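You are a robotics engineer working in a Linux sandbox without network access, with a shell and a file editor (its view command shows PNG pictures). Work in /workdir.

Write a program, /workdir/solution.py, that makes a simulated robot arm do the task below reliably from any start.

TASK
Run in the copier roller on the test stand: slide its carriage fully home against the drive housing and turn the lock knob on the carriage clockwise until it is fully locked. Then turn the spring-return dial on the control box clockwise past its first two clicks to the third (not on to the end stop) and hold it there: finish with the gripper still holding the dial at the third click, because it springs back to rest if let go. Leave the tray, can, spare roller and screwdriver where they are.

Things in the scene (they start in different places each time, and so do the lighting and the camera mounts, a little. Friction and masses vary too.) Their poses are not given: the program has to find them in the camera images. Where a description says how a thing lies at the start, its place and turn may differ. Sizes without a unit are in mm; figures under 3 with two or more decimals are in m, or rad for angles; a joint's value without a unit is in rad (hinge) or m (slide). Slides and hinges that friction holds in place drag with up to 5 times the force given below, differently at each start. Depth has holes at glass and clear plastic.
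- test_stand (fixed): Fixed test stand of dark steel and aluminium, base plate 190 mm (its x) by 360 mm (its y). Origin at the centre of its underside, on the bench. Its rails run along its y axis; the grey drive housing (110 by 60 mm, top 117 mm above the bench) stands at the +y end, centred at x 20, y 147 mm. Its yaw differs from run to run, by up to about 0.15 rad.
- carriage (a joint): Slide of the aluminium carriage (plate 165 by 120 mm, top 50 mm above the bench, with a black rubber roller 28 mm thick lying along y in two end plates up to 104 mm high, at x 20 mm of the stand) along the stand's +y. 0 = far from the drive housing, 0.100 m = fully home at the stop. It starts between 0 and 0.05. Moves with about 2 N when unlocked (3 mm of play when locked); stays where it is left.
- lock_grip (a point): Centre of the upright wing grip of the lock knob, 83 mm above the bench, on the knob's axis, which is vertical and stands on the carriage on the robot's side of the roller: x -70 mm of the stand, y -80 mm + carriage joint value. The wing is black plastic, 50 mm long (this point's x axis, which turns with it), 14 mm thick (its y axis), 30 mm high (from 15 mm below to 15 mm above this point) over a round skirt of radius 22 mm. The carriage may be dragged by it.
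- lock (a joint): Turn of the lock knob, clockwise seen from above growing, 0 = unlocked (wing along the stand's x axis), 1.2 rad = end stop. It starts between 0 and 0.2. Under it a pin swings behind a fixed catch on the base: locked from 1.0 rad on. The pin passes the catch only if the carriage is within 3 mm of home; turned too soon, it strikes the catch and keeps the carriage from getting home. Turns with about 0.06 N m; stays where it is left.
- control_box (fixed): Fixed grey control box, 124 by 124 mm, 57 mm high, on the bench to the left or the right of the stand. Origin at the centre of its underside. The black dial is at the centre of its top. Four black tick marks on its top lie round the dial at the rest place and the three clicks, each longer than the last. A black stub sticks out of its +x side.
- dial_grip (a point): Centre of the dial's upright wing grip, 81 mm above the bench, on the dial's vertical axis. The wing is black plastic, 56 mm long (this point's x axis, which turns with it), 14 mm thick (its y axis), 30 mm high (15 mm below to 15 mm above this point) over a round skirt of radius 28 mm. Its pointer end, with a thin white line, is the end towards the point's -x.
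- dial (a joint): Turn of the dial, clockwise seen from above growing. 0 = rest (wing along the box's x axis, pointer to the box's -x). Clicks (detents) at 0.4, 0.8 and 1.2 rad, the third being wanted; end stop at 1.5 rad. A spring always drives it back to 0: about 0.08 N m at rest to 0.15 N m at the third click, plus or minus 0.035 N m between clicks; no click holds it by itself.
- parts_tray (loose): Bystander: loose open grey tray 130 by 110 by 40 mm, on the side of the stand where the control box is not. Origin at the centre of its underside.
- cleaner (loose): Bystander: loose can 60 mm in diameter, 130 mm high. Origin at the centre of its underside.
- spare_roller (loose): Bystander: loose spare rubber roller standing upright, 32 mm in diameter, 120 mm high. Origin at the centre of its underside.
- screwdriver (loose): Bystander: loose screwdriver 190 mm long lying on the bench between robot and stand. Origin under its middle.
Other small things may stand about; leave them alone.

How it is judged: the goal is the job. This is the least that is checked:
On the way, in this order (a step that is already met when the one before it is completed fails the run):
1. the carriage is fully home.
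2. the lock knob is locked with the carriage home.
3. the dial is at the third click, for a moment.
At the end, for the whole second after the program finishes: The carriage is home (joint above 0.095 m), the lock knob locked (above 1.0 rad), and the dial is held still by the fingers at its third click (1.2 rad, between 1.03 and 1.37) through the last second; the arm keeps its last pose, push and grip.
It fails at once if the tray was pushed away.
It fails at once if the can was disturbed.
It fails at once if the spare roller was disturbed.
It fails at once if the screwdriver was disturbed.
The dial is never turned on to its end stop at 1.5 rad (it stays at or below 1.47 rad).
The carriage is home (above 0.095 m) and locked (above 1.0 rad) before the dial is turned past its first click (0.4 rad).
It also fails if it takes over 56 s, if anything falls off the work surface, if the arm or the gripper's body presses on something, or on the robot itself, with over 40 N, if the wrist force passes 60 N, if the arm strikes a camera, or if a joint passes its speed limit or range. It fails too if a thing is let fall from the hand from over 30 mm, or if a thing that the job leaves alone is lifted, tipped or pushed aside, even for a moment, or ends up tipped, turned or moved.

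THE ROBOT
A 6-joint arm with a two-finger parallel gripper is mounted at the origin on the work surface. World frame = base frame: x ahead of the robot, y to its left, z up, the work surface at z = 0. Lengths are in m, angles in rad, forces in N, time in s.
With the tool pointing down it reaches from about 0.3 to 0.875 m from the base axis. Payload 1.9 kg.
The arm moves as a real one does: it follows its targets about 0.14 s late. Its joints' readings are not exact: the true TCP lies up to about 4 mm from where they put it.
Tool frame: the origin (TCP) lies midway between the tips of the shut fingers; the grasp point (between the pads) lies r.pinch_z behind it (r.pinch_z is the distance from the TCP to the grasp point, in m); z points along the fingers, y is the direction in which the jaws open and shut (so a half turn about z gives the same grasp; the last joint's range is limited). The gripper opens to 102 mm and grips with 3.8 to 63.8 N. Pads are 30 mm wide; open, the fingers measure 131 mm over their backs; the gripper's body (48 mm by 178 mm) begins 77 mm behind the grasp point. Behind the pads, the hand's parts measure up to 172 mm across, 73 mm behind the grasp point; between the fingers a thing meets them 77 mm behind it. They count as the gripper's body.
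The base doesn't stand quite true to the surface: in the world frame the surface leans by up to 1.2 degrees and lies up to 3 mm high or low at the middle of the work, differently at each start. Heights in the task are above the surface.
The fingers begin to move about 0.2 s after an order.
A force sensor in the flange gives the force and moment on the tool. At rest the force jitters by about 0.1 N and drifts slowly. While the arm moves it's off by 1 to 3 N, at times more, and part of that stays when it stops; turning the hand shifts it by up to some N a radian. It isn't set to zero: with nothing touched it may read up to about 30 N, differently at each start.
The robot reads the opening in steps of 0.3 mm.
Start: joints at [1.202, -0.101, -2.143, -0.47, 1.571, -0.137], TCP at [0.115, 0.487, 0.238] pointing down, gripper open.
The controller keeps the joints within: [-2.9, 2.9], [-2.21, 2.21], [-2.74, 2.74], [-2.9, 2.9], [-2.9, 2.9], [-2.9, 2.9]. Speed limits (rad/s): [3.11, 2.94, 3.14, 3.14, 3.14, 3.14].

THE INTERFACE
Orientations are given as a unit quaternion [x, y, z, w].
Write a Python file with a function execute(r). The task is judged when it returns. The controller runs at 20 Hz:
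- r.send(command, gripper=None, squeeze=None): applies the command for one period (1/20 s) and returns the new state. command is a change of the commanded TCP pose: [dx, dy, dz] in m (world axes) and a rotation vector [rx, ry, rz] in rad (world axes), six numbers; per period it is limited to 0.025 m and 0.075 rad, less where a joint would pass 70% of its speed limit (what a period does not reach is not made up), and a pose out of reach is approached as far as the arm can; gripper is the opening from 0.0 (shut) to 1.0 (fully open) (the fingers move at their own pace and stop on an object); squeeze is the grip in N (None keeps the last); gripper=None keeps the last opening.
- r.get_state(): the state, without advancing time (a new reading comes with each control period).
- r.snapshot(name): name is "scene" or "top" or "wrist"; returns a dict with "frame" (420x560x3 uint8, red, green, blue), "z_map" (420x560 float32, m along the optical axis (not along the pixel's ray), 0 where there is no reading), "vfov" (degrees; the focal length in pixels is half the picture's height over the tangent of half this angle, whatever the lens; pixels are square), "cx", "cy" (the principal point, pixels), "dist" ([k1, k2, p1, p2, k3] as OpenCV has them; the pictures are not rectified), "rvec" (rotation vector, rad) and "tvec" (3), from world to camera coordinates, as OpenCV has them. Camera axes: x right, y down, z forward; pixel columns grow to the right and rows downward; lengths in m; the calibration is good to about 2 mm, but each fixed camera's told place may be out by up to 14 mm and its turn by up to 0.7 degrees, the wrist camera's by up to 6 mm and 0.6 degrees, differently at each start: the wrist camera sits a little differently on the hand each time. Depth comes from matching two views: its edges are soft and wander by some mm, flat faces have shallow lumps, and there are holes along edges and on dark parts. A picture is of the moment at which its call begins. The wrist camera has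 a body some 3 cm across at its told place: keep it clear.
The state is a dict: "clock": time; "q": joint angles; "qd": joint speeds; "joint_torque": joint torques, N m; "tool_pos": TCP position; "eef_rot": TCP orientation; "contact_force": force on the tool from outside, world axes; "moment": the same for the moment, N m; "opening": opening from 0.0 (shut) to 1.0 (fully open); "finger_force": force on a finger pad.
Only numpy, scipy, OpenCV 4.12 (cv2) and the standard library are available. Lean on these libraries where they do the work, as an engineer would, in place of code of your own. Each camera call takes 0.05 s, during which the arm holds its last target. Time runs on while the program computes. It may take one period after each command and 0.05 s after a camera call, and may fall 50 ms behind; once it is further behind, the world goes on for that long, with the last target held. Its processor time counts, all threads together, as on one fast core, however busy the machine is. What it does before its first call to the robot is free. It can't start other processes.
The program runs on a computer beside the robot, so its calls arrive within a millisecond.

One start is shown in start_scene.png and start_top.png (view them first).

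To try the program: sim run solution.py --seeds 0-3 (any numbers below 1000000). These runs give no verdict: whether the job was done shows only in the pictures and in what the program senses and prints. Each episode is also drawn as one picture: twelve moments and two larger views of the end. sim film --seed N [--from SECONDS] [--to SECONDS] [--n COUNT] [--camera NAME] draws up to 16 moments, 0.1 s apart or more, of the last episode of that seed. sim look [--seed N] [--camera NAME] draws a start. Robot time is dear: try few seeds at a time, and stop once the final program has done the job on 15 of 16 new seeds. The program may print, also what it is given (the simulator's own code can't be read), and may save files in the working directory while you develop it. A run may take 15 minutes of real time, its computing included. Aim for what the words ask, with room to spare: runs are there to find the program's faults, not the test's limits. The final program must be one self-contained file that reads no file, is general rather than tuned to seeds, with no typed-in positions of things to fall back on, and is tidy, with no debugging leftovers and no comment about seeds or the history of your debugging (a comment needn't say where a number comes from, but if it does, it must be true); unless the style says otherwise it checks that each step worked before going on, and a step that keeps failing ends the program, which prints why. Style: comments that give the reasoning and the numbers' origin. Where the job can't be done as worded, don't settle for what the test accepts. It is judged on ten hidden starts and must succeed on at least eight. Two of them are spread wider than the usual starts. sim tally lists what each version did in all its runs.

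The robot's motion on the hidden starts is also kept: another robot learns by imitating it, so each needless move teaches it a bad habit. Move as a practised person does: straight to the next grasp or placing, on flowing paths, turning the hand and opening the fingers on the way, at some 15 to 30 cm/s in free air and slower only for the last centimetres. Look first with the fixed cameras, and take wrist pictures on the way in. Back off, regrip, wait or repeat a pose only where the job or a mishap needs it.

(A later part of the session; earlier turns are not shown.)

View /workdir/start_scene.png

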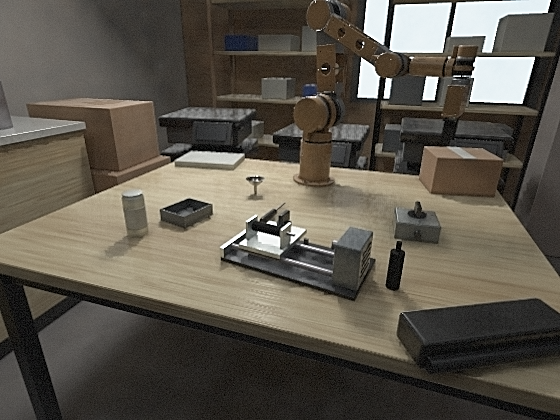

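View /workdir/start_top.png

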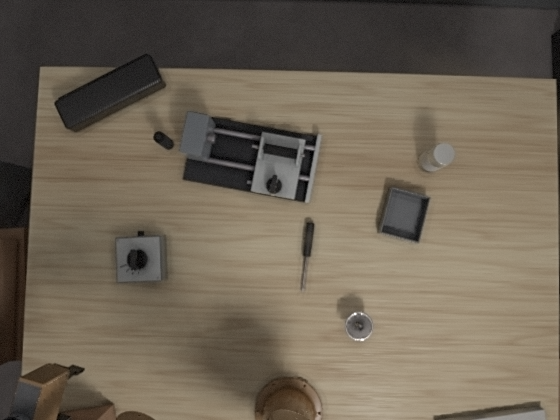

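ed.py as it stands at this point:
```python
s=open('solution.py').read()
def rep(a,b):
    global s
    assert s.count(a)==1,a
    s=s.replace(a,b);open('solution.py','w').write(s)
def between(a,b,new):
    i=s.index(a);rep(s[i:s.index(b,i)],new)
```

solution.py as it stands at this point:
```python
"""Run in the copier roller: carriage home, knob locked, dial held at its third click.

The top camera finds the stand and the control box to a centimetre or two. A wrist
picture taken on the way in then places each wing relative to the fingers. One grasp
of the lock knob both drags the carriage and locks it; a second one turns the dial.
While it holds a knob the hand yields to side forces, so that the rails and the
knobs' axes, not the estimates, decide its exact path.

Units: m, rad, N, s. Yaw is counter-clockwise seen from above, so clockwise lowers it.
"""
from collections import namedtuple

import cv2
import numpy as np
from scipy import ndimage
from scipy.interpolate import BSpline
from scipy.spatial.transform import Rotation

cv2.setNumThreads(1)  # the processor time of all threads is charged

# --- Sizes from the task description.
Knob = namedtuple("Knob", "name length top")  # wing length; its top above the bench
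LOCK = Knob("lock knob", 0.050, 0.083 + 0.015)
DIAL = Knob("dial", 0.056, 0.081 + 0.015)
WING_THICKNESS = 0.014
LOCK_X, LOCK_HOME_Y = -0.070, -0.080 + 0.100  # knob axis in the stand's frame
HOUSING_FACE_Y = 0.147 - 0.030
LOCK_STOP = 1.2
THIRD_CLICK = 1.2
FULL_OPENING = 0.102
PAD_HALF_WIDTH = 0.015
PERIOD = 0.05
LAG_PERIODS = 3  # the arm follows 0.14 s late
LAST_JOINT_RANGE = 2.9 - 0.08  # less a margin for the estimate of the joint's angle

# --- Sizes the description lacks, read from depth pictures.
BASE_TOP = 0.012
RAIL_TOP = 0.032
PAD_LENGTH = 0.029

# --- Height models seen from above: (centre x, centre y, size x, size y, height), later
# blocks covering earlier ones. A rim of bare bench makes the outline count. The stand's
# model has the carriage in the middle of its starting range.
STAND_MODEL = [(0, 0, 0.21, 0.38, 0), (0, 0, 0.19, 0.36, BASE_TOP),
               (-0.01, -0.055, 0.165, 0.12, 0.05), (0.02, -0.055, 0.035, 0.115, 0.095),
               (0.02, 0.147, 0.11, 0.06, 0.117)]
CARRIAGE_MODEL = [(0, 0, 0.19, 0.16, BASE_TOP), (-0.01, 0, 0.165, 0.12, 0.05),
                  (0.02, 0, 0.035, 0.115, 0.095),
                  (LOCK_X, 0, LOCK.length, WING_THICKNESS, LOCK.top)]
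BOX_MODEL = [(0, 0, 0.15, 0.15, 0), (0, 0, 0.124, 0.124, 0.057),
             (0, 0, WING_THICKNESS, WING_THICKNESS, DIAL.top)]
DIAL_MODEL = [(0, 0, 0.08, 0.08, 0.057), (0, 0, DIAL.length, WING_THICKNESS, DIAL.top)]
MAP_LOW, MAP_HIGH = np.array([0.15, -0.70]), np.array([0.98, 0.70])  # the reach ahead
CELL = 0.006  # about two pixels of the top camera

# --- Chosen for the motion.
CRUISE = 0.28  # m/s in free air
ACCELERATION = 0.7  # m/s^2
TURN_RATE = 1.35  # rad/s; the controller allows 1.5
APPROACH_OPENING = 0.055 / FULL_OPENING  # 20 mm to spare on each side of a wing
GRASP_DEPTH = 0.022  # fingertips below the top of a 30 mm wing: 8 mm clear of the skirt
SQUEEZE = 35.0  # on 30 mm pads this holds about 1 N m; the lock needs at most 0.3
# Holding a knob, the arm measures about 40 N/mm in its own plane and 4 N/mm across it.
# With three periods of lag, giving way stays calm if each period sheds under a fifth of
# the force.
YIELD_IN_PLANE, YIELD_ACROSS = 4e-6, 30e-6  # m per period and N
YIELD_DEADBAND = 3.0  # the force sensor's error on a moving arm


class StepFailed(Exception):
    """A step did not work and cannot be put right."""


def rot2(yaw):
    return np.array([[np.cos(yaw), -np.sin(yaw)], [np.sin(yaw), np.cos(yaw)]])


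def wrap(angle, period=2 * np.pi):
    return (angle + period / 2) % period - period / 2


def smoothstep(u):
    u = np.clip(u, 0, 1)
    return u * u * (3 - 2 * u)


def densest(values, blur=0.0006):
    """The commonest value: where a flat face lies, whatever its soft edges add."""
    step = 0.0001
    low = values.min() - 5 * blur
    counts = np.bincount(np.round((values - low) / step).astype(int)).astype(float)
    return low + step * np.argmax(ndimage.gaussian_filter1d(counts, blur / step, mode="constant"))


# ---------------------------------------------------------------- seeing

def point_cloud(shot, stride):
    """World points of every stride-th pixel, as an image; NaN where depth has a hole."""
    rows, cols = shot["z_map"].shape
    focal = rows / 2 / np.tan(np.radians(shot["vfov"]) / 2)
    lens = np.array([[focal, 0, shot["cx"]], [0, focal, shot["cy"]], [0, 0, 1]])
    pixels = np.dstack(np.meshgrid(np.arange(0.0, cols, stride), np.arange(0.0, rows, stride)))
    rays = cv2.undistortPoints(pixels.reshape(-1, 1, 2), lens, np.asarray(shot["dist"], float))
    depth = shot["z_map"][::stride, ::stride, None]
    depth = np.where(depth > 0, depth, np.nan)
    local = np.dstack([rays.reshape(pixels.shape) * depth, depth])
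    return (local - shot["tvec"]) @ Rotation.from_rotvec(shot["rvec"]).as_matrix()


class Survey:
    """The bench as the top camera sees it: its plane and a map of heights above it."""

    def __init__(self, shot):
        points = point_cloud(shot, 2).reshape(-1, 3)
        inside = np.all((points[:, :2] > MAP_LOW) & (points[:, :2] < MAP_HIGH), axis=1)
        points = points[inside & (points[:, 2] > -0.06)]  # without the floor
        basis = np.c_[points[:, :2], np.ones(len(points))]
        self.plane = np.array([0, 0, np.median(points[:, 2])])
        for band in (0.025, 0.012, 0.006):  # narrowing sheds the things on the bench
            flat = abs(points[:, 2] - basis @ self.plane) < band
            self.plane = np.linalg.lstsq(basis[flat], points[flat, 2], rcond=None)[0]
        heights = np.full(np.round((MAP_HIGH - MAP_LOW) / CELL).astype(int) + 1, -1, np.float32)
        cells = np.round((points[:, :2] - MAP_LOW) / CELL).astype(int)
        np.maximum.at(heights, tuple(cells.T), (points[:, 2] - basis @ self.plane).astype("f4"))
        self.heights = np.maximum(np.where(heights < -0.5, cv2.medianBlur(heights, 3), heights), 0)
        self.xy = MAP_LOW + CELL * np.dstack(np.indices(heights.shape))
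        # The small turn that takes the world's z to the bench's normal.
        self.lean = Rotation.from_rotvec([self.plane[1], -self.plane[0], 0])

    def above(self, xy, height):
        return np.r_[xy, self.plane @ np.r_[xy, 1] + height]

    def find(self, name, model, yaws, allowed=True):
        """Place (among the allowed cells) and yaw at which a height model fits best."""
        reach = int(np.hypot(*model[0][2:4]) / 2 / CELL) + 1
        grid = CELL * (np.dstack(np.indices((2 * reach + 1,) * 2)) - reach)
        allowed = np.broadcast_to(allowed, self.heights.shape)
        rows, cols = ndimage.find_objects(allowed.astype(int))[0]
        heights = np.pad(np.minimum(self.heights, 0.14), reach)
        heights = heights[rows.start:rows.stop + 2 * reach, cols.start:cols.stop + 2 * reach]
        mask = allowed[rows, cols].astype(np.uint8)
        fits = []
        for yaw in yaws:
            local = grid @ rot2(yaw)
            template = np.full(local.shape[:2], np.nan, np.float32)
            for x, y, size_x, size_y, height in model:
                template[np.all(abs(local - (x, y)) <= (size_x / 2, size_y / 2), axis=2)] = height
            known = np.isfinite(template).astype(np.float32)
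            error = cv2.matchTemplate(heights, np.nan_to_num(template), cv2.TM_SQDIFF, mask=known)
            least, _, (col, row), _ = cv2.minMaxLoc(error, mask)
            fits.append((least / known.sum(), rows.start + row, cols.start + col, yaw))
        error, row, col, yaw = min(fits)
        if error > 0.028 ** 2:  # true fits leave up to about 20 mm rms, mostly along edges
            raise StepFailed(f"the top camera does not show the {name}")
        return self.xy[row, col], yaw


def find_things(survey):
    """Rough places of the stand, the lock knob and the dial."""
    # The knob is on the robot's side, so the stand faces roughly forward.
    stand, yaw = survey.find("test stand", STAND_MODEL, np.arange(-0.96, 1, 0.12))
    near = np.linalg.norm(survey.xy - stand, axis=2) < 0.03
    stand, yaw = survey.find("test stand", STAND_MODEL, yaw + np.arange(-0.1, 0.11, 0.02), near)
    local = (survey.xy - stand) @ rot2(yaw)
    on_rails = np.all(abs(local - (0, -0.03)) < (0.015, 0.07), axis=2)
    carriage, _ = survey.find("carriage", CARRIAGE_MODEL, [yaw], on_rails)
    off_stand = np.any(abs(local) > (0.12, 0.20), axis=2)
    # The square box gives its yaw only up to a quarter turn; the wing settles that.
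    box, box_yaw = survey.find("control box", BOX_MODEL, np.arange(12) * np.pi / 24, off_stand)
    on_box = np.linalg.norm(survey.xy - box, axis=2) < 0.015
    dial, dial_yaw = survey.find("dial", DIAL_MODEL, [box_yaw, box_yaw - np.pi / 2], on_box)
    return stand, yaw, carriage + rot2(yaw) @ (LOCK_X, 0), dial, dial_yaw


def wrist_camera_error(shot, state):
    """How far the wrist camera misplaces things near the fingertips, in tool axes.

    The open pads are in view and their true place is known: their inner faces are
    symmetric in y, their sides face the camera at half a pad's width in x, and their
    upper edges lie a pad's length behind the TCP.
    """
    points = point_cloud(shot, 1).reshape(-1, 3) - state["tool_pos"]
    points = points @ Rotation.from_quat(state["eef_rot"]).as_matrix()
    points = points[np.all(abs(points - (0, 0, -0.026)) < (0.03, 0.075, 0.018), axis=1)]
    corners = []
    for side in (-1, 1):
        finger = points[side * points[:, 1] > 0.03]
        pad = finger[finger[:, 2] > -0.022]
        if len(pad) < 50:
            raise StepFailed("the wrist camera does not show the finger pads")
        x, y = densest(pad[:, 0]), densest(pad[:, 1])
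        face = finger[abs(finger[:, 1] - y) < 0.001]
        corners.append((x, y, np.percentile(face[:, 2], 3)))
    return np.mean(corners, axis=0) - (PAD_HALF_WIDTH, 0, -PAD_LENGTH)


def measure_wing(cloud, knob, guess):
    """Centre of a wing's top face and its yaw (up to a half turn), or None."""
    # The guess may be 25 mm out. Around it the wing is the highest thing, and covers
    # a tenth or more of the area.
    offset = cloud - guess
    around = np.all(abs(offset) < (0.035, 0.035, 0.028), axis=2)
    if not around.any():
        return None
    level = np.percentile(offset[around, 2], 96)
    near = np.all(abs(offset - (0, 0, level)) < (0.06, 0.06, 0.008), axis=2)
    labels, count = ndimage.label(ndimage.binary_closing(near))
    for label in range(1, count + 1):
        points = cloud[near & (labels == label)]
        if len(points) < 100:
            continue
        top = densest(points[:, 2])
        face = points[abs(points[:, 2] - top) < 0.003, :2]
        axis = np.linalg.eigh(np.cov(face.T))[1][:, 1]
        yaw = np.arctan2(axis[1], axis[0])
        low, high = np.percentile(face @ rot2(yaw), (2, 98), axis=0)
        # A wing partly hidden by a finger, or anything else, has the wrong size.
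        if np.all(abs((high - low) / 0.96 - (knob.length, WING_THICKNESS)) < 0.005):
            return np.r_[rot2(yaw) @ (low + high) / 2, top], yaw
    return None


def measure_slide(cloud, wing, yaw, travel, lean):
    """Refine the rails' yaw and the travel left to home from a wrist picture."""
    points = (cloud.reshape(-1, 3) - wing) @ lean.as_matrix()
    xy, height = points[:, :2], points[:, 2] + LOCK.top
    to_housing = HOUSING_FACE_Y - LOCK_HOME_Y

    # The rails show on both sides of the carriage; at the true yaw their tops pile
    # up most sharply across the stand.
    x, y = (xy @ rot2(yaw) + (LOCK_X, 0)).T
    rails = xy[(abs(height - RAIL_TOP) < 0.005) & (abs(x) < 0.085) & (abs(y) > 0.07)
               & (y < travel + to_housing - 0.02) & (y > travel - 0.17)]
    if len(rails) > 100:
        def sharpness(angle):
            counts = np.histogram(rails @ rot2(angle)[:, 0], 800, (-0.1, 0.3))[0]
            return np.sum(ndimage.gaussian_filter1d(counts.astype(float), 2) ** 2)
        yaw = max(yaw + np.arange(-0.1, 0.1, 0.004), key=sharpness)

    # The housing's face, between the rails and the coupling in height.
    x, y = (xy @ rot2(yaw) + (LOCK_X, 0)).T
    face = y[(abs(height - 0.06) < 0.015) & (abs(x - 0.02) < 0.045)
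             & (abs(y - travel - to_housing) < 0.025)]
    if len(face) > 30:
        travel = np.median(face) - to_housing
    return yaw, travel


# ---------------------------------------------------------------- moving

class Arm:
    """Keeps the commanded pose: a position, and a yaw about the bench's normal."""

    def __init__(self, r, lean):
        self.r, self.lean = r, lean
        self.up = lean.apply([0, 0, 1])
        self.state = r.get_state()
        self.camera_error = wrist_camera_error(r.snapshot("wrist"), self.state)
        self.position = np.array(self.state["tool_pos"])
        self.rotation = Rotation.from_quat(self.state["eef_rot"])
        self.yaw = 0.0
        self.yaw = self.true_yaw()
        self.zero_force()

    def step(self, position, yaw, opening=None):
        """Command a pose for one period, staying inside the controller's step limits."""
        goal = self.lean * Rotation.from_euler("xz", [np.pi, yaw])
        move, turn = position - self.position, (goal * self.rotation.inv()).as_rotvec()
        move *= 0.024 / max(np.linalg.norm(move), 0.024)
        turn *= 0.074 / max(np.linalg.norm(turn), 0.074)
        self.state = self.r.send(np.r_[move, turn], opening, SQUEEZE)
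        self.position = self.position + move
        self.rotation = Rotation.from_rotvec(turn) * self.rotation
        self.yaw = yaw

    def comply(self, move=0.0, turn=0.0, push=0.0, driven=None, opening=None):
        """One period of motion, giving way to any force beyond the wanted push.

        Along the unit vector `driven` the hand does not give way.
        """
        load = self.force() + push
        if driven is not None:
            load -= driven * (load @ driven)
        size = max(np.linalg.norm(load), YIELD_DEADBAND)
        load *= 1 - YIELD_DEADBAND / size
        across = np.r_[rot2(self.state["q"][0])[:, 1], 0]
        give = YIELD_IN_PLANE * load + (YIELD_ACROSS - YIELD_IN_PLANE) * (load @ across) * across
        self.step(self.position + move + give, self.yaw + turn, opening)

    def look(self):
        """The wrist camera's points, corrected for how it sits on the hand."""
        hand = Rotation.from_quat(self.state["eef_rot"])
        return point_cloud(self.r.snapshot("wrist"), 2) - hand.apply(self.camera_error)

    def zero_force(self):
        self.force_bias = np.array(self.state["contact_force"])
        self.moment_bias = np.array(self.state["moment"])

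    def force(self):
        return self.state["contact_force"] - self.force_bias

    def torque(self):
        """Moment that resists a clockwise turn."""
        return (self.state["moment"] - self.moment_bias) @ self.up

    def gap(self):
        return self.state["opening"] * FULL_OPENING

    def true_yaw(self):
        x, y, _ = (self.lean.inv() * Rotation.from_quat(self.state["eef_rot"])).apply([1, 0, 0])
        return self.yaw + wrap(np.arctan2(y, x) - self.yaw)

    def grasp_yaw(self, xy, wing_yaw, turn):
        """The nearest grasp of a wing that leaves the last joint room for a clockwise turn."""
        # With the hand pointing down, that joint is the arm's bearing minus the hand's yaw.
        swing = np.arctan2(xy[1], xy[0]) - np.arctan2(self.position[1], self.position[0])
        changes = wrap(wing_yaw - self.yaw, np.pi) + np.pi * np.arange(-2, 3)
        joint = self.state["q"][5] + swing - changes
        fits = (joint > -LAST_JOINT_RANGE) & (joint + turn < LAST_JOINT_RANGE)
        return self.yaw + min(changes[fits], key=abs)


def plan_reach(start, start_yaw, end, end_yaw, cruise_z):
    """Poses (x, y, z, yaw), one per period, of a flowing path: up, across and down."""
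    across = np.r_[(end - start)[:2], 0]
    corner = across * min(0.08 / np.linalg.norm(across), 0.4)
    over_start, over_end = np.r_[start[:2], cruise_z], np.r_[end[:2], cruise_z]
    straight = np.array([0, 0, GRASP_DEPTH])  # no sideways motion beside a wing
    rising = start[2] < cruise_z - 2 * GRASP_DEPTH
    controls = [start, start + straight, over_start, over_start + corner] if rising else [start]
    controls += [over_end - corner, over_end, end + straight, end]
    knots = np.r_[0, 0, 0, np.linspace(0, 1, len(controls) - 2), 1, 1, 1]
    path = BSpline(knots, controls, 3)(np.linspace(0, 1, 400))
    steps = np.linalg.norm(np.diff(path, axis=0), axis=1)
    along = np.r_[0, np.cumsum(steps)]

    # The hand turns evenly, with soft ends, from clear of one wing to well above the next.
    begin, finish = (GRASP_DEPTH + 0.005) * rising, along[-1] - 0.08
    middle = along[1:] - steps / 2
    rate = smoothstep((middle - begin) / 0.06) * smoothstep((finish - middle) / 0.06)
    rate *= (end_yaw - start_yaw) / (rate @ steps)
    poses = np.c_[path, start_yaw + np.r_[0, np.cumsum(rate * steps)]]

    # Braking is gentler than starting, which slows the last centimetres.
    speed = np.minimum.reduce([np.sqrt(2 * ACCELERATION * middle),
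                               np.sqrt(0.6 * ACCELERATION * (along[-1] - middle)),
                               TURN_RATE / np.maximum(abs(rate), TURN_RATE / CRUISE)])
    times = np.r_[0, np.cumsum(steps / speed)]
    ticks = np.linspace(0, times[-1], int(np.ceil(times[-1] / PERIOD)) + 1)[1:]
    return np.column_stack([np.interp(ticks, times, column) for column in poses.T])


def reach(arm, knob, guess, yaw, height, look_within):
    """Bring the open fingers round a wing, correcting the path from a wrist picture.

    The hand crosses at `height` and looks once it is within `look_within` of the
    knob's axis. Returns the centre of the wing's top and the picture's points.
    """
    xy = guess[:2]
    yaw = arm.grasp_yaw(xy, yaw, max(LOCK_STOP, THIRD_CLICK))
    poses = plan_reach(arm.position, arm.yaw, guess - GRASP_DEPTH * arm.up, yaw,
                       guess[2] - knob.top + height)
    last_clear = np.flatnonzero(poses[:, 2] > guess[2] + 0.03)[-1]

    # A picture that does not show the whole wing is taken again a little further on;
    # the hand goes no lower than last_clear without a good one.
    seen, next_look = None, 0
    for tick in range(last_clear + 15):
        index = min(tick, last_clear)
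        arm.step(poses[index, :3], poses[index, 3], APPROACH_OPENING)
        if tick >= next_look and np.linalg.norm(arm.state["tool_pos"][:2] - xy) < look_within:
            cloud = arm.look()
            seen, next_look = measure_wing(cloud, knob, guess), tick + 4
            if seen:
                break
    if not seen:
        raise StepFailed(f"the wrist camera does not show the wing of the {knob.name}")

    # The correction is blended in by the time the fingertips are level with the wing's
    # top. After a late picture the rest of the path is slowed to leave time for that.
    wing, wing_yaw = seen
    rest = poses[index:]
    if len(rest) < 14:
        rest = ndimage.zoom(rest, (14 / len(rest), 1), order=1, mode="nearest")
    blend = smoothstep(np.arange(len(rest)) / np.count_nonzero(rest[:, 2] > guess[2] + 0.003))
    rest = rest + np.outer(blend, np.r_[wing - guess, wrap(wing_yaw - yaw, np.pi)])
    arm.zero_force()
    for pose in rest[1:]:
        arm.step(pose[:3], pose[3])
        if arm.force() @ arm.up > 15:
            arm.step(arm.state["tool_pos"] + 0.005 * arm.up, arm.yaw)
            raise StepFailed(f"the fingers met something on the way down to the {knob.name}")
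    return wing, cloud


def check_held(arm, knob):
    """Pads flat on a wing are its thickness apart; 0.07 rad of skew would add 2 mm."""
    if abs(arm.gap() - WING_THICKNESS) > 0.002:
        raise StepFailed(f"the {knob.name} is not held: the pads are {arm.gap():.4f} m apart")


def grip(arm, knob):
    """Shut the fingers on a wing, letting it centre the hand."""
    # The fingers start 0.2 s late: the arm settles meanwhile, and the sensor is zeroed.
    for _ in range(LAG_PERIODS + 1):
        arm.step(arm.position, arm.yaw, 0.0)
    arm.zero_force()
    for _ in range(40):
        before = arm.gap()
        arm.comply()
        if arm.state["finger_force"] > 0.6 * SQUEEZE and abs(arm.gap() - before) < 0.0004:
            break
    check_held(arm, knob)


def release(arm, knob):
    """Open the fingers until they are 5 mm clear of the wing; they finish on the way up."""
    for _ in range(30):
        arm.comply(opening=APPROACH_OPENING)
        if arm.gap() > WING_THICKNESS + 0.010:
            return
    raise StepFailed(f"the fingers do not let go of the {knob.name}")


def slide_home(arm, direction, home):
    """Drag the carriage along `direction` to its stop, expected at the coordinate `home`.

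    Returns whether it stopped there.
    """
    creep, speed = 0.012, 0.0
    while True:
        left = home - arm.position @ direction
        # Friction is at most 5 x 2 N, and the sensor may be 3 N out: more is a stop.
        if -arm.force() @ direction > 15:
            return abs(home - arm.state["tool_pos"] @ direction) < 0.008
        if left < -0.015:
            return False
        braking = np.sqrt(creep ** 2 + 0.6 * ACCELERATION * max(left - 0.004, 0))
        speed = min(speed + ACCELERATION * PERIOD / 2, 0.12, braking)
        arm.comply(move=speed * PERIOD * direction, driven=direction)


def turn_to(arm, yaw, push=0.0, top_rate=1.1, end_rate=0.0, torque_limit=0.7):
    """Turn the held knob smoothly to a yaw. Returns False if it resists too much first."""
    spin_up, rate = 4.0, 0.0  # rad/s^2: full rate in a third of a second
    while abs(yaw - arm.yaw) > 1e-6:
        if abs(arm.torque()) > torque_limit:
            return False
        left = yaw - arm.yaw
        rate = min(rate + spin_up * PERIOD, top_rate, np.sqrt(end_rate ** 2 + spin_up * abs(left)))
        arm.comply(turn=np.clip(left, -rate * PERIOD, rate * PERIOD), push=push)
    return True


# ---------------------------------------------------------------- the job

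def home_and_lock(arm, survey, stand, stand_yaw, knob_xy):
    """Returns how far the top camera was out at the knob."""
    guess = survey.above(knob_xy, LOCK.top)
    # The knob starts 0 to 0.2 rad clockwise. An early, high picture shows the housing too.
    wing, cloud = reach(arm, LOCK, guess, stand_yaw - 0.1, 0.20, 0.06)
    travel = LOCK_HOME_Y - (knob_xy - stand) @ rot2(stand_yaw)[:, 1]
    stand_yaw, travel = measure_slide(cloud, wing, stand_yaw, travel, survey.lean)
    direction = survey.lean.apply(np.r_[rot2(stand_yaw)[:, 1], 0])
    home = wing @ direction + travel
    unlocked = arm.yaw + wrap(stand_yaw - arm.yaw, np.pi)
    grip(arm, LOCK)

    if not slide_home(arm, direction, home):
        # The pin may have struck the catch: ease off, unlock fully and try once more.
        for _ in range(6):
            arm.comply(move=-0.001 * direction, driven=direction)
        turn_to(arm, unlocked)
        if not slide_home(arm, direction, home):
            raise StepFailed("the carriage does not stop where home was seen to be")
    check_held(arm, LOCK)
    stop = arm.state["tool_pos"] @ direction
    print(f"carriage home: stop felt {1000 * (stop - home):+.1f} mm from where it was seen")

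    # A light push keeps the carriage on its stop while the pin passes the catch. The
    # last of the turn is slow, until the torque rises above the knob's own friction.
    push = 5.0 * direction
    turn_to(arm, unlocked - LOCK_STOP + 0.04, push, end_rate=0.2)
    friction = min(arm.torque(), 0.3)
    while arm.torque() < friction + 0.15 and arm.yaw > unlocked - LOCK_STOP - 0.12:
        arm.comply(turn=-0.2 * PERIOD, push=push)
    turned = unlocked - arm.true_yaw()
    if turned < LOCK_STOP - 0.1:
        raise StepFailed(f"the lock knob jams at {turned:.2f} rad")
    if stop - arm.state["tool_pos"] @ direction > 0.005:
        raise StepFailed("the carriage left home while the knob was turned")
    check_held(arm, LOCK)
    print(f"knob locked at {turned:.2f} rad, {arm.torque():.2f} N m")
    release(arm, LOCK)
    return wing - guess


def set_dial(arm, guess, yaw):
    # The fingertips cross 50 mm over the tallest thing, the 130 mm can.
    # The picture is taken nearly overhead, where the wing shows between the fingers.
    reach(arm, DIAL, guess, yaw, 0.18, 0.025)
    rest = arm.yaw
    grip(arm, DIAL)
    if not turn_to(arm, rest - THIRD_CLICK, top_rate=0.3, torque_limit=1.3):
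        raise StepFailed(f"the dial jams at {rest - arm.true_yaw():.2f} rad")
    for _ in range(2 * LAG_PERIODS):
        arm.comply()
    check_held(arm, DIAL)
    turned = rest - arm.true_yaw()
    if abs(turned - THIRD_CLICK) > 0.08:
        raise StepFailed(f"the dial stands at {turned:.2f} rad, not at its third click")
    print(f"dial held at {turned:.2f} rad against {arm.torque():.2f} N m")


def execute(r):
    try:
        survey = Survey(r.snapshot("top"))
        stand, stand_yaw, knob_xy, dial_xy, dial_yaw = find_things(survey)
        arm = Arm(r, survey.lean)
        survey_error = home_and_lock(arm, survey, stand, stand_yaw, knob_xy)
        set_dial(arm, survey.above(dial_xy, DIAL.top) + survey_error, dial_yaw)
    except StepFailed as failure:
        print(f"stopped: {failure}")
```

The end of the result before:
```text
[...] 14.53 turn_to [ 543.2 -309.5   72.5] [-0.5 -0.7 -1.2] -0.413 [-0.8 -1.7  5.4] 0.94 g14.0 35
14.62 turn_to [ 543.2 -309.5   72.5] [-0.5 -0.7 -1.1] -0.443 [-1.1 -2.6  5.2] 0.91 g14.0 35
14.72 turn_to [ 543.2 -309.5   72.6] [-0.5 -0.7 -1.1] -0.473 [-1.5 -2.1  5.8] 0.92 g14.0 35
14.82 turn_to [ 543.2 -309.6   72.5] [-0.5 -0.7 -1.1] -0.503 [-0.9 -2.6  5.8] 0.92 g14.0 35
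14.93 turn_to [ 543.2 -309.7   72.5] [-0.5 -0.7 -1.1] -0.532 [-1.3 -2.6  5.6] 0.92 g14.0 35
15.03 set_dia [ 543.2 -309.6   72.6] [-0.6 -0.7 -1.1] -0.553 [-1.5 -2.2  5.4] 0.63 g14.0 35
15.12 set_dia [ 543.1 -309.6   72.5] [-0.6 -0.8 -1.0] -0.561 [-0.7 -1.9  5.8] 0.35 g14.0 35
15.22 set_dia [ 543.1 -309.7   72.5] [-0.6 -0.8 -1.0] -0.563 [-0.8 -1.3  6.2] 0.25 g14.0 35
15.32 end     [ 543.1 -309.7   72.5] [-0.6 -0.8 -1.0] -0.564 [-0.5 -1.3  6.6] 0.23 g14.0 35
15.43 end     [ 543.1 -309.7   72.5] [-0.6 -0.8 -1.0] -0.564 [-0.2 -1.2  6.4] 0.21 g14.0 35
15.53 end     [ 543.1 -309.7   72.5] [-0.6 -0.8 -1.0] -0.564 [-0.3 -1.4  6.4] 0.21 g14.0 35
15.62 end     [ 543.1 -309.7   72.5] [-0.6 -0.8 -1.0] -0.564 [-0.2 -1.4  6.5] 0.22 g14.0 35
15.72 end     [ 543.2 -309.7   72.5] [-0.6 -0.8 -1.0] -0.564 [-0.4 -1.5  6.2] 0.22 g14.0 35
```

```bash
cd /workdir; python3 - <<'E'
import pickle,cv2,numpy as np
log,sh=pickle.load(open('data/r_12247.pkl','rb'))
a=[cv2.resize(sh[i][2]['frame'][120:260,180:460],None,fx=3,fy=3,interpolation=2) for i in(0,-1)]
cv2.imwrite('pics/e.png',np.vstack([np.hstack([a[0],sh[3][2]['frame']]),np.hstack([a[1],sh[-2][2]['frame']])])[...,::-1])
E
```

View /workdir/pics/e.png

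View /workdir/pics/film_17_3.png

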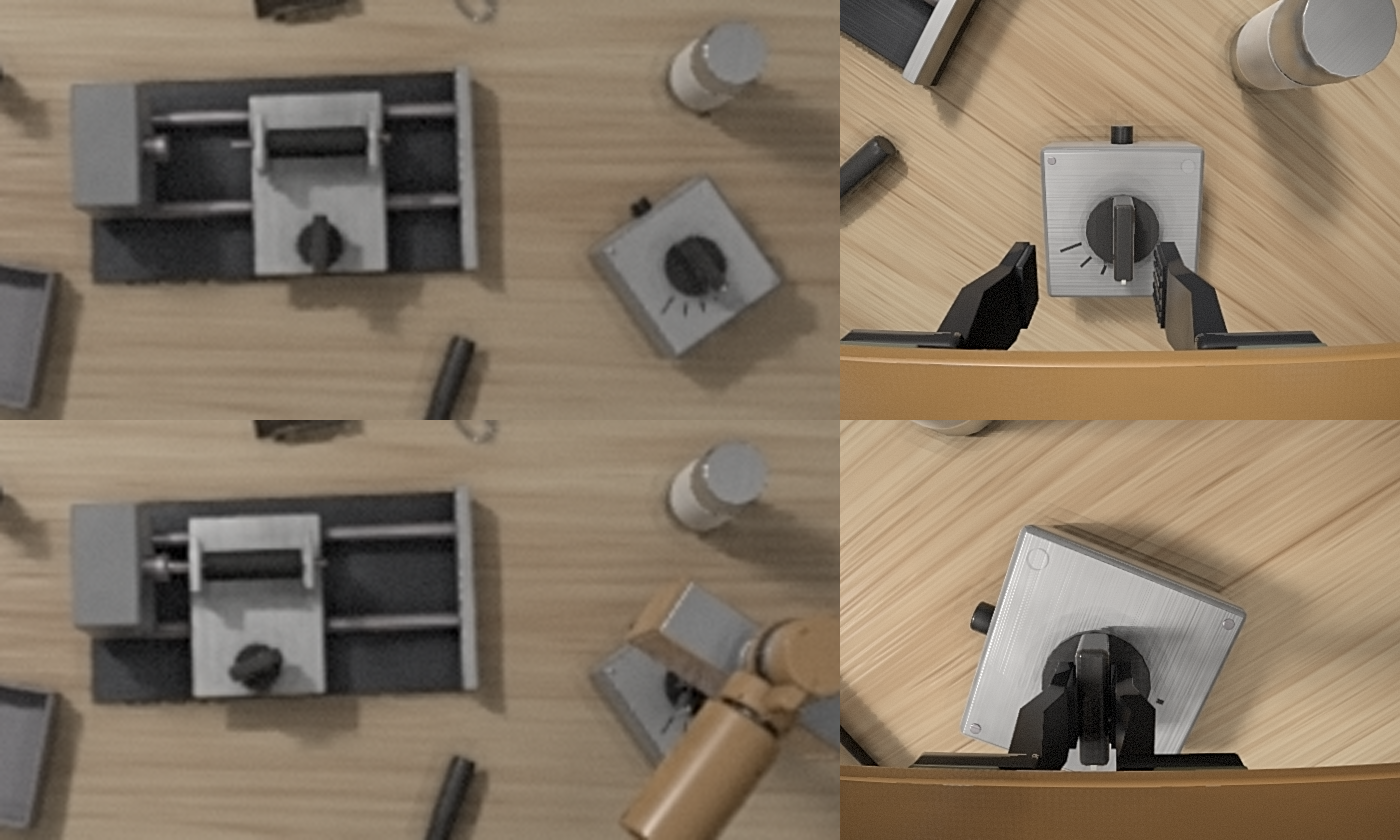

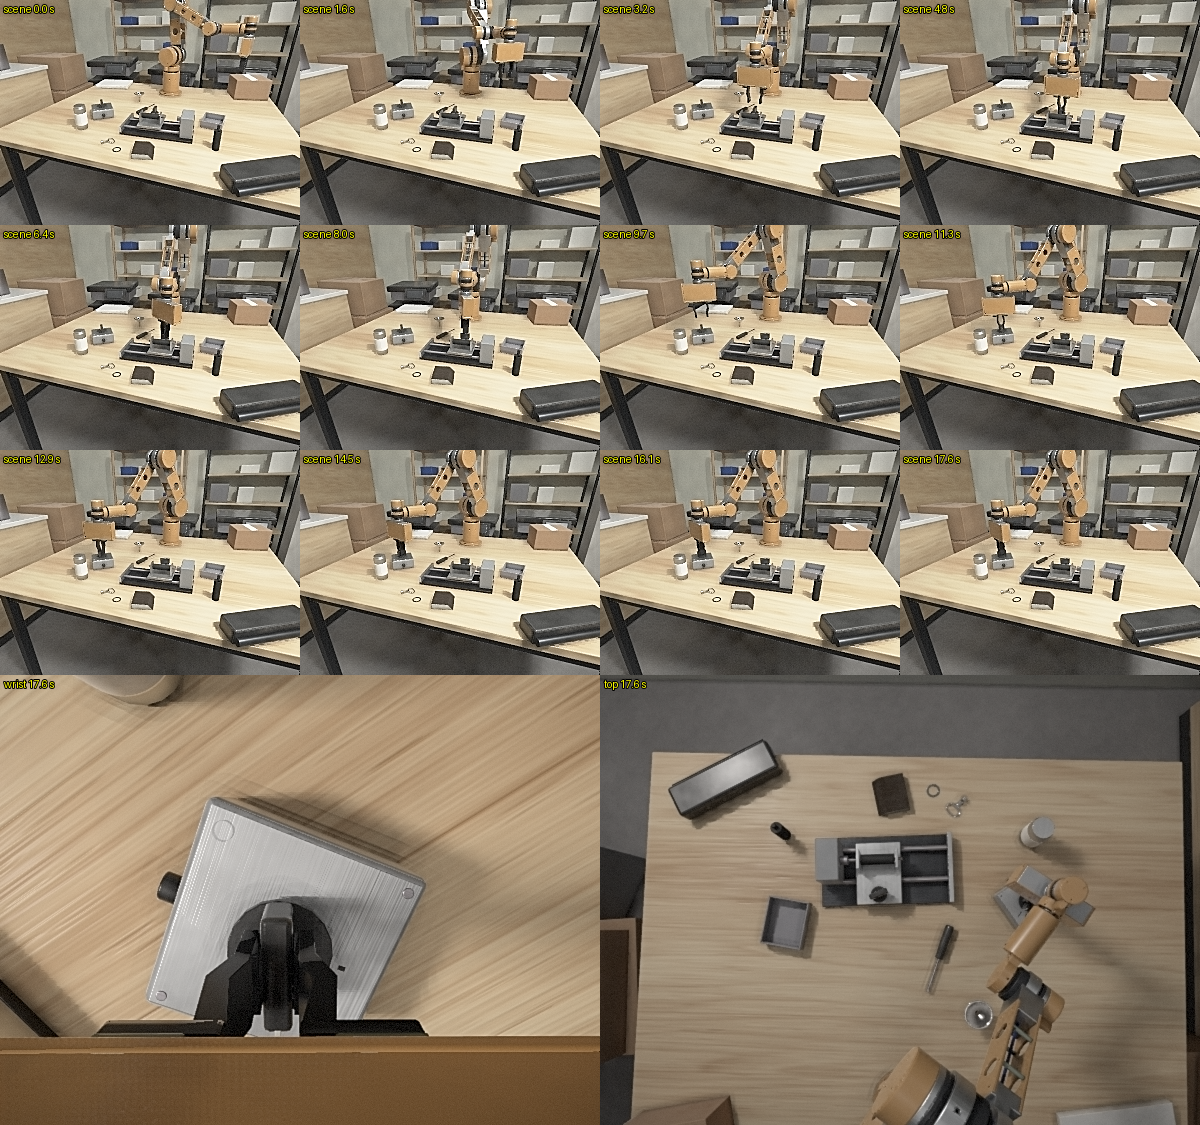

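```bash
cd /workdir; python3 - <<'E'
from ed import *
rep("SQUEEZE = 35.0  # on 30 mm pads this holds about 1 N m; the lock needs at most 0.3\n",
"SQUEEZE = 45.0  # on 30 mm pads a wing needs 1.35 N m to prise the fingers apart\nTURN_TORQUE = 1.0  # turns are slowed to keep to this\n")
between("def turn_to(","\n\n# ------",'''def turn_to(arm, yaw, top_rate, push=0.0, end_rate=0.0):
    """Turn the held knob smoothly to a yaw, slower if it drags. Returns False if it jams."""
    spin_up = 4.0  # rad/s^2
    rate = spin_up * PERIOD
    while abs(yaw - arm.yaw) > 1e-6:
        left = yaw - arm.yaw
        limit = PERIOD * min(rate, np.sqrt(end_rate ** 2 + spin_up * abs(left)))
        arm.comply(turn=np.clip(left, -limit, limit), push=push)
        spare = np.clip(1 + np.sign(left) * arm.torque() / TURN_TORQUE, -1, 1)
        rate = min(rate * (1 + 0.3 * spare), rate + spin_up * PERIOD, top_rate)
        if rate < 0.01:
            return False
    return True
''')
rep("        turn_to(arm, unlocked)\n","        turn_to(arm, unlocked, 0.5)\n")
rep('''        # Friction is at most 5 x 2 N, and the sensor may be 3 N out: more is a stop.
        if -arm.force() @ direction > 15:
''','''        # Friction is at most 5 x 2 N, and the sensor may be 3 N out: more is a stop.
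        # At speed, where none is expected, the sensor is allowed a larger error.
        if -arm.force() @ direction > (15 if left < 0.004 else 20):
''')
between("    turn_to(arm, unlocked - LOCK_STOP + 0.04","    if turned < LOCK_STOP",'''    free = turn_to(arm, unlocked - LOCK_STOP + 0.03, 1.1, push, end_rate=0.15)
    friction = min(arm.torque(), 5 * 0.06)
    while free and arm.torque() < friction + 0.15 and arm.yaw > unlocked - LOCK_STOP - 0.12:
        arm.comply(turn=-0.15 * PERIOD, push=push)
    arm.yaw = arm.true_yaw()  # the command runs ahead: do not let it wind against the stop
    turned = unlocked - arm.yaw
''')
rep('''    if not turn_to(arm, rest - THIRD_CLICK, top_rate=0.3, torque_limit=1.3):
''','''    # The dial is damped (measured: about 2.3 N m per rad/s), so it cannot be hurried.
    if not turn_to(arm, rest - THIRD_CLICK, 0.35):
''')
between("    # top. After a late","    arm.zero_force()\n    for pose",'''    # top. After a late picture or for a large turn the rest of the path is slowed.
    wing, wing_yaw = seen
    turn = wrap(wing_yaw - yaw, np.pi)
    rest = poses[index:]
    periods = max(len(rest), 14 + 3 * abs(turn) / (TURN_RATE * PERIOD))
    rest = ndimage.zoom(rest, (periods / len(rest), 1), order=1, mode="nearest")
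    blend = smoothstep(np.arange(len(rest)) / np.count_nonzero(rest[:, 2] > guess[2] + 0.003))
    rest = rest + np.outer(blend, np.r_[wing - guess, turn])
''')
E
cat > ev.py <<'E'
# independent look at the end state of logged runs
import re,sys,pickle
from solution import *
np.set_printoptions(precision=2,suppress=True,linewidth=200)
txt=open(sys.argv[1]).read();ims=[]
for seed,f in zip(re.findall(r'seed (\d+): ',txt),re.findall(r'data/r_\d+.pkl',txt)):
    log,sh=pickle.load(open(f,'rb'));st=sh[-2][1]
    e=wrist_camera_error(sh[1][2],sh[1][1])
    P=(point_cloud(sh[-2][2],1)-st['tool_pos'])@Rotation.from_quat(st['eef_rot']).as_matrix()-e
    r=np.hypot(P[...,0],P[...,1]);z=densest(P[(r<.06)&(r>.035)&(P[...,2]>0),2])
    m=ndimage.binary_opening((r<.09)&(abs(P[...,2]-z)<.003),iterations=2)
    a=np.radians(cv2.minAreaRect(P[m][:,:2].astype('f4'))[2]);dial=(-a)%(np.pi/2)
    F=np.array([s['contact_force']-log[0][2]['contact_force'] for n,c,s in log]);M=np.array([s['moment'][2]-log[0][2]['moment'][2] for n,c,s in log])
    q=np.array([s['q'] for n,c,s in log]);i=np.linalg.norm(F,axis=1).argmax()
    print(seed,f"dial(box edges) {dial:.3f} tips over box {z*1e3:.1f} looks {len(sh)-4} Fmax {F[i]} in {log[i][0]} t={log[i][2]['clock']:.1f} Mmax {abs(M).max():.2f} q6 {q[:,5].min():.2f} {q[:,5].max():.2f} gap {st['opening']*102:.1f} enddrift {np.ptp(q[-20:,5]):.4f}")
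    im=np.hstack([sh[0][2]['frame'][70:350,80:480],sh[-1][2]['frame'][70:350,80:480],cv2.resize(sh[-2][2]['frame'][:380,90:430],(250,280))])[...,::-1].copy()
    cv2.putText(im,seed,(5,20),0,.7,(0,255,255),2);ims.append(im)
if len(ims)%2: ims.append(ims[0]*0)
cv2.imwrite('pics/ev.png',np.vstack([np.hstack(ims[i:i+2]) for i in range(0,len(ims),2)]))
E
cat solution.py tail.py > dbg.py; sim run dbg.py --seeds 1,5,9,11 | tee a.log; python3 ev.py a.log
```

View /workdir/pics/ev.png

```text
seed 1: ran (17.12 s, 0.07 s of it while the program computed)
  peaks (forces smoothed over 0.04 s; joint_speed as a share of its limit): {'wrist_N': 27.01, 'joint_speed': 0.36}
  printed:
    carriage home: stop felt +0.0 mm from where it was seen
    knob locked at 1.21 rad, 0.44 N m
    dial held at 1.20 rad against 0.24 N m
    data/r_72343.pkl
seed 5: ran (17.58 s, 0.08 s of it while the program computed)
  peaks (forces smoothed over 0.04 s; joint_speed as a share of its limit): {'wrist_N': 50.2, 'joint_speed': 0.35}
  printed:
    carriage home: stop felt +0.7 mm from where it was seen
    knob locked at 1.20 rad, -0.30 N m
    dial held at 1.20 rad against -0.33 N m
    data/r_74360.pkl
seed 9: ran (18.24 s, 0.09 s of it while the program computed)
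  peaks (forces smoothed over 0.04 s; joint_speed as a share of its limit): {'wrist_N': 28.88, 'joint_speed': 0.35}
  printed:
    carriage home: stop felt -0.2 mm from where it was seen
    knob locked at 1.21 rad, 0.33 N m
    dial held at 1.20 rad against 0.23 N m
    data/r_16054.pkl
seed 11: ran (16.63 s, 0.08 s of it while the program computed)
  peaks (forces smoothed over 0.04 s; joint_speed as a share of its limit): {'wrist_N': 26.28, 'joint_speed': 0.35}
  printed:
    carriage home: stop felt +1.2 mm from where it was seen
    knob locked at 1.20 rad, 0.26 N m
    dial held at 1.20 rad against 0.05 N m
    data/r_82513.pkl
seed 1 drawn, picture: /workdir/pics/film_21_1.png
seed 5 drawn, picture: /workdir/pics/film_21_5.png
seed 9 drawn, picture: /workdir/pics/film_21_9.png
seed 11 drawn, picture: /workdir/pics/film_21_11.png
4 run
1 dial(box edges) 1.184 tips over box 18.0 looks 2 Fmax [-17.74 -10.19  14.3 ] in turn_to t=6.3 Mmax 0.99 q6 -0.76 0.96 gap 14.0 enddrift 0.0004
5 dial(box edges) 1.193 tips over box 18.7 looks 2 Fmax [-34.33 -26.85  52.46] in grip t=11.3 Mmax 1.44 q6 -0.18 2.26 gap 14.0 enddrift 0.0007
9 dial(box edges) 1.199 tips over box 17.9 looks 2 Fmax [-24.35 -15.62  18.54] in turn_to t=6.4 Mmax 1.31 q6 -0.18 1.61 gap 14.0 enddrift 0.0007
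11 dial(box edges) 1.183 tips over box 17.5 looks 2 Fmax [ -9.   -18.14  16.06] in turn_to t=5.6 Mmax 0.95 q6 -0.16 2.14 gap 14.0 enddrift 0.0005
```

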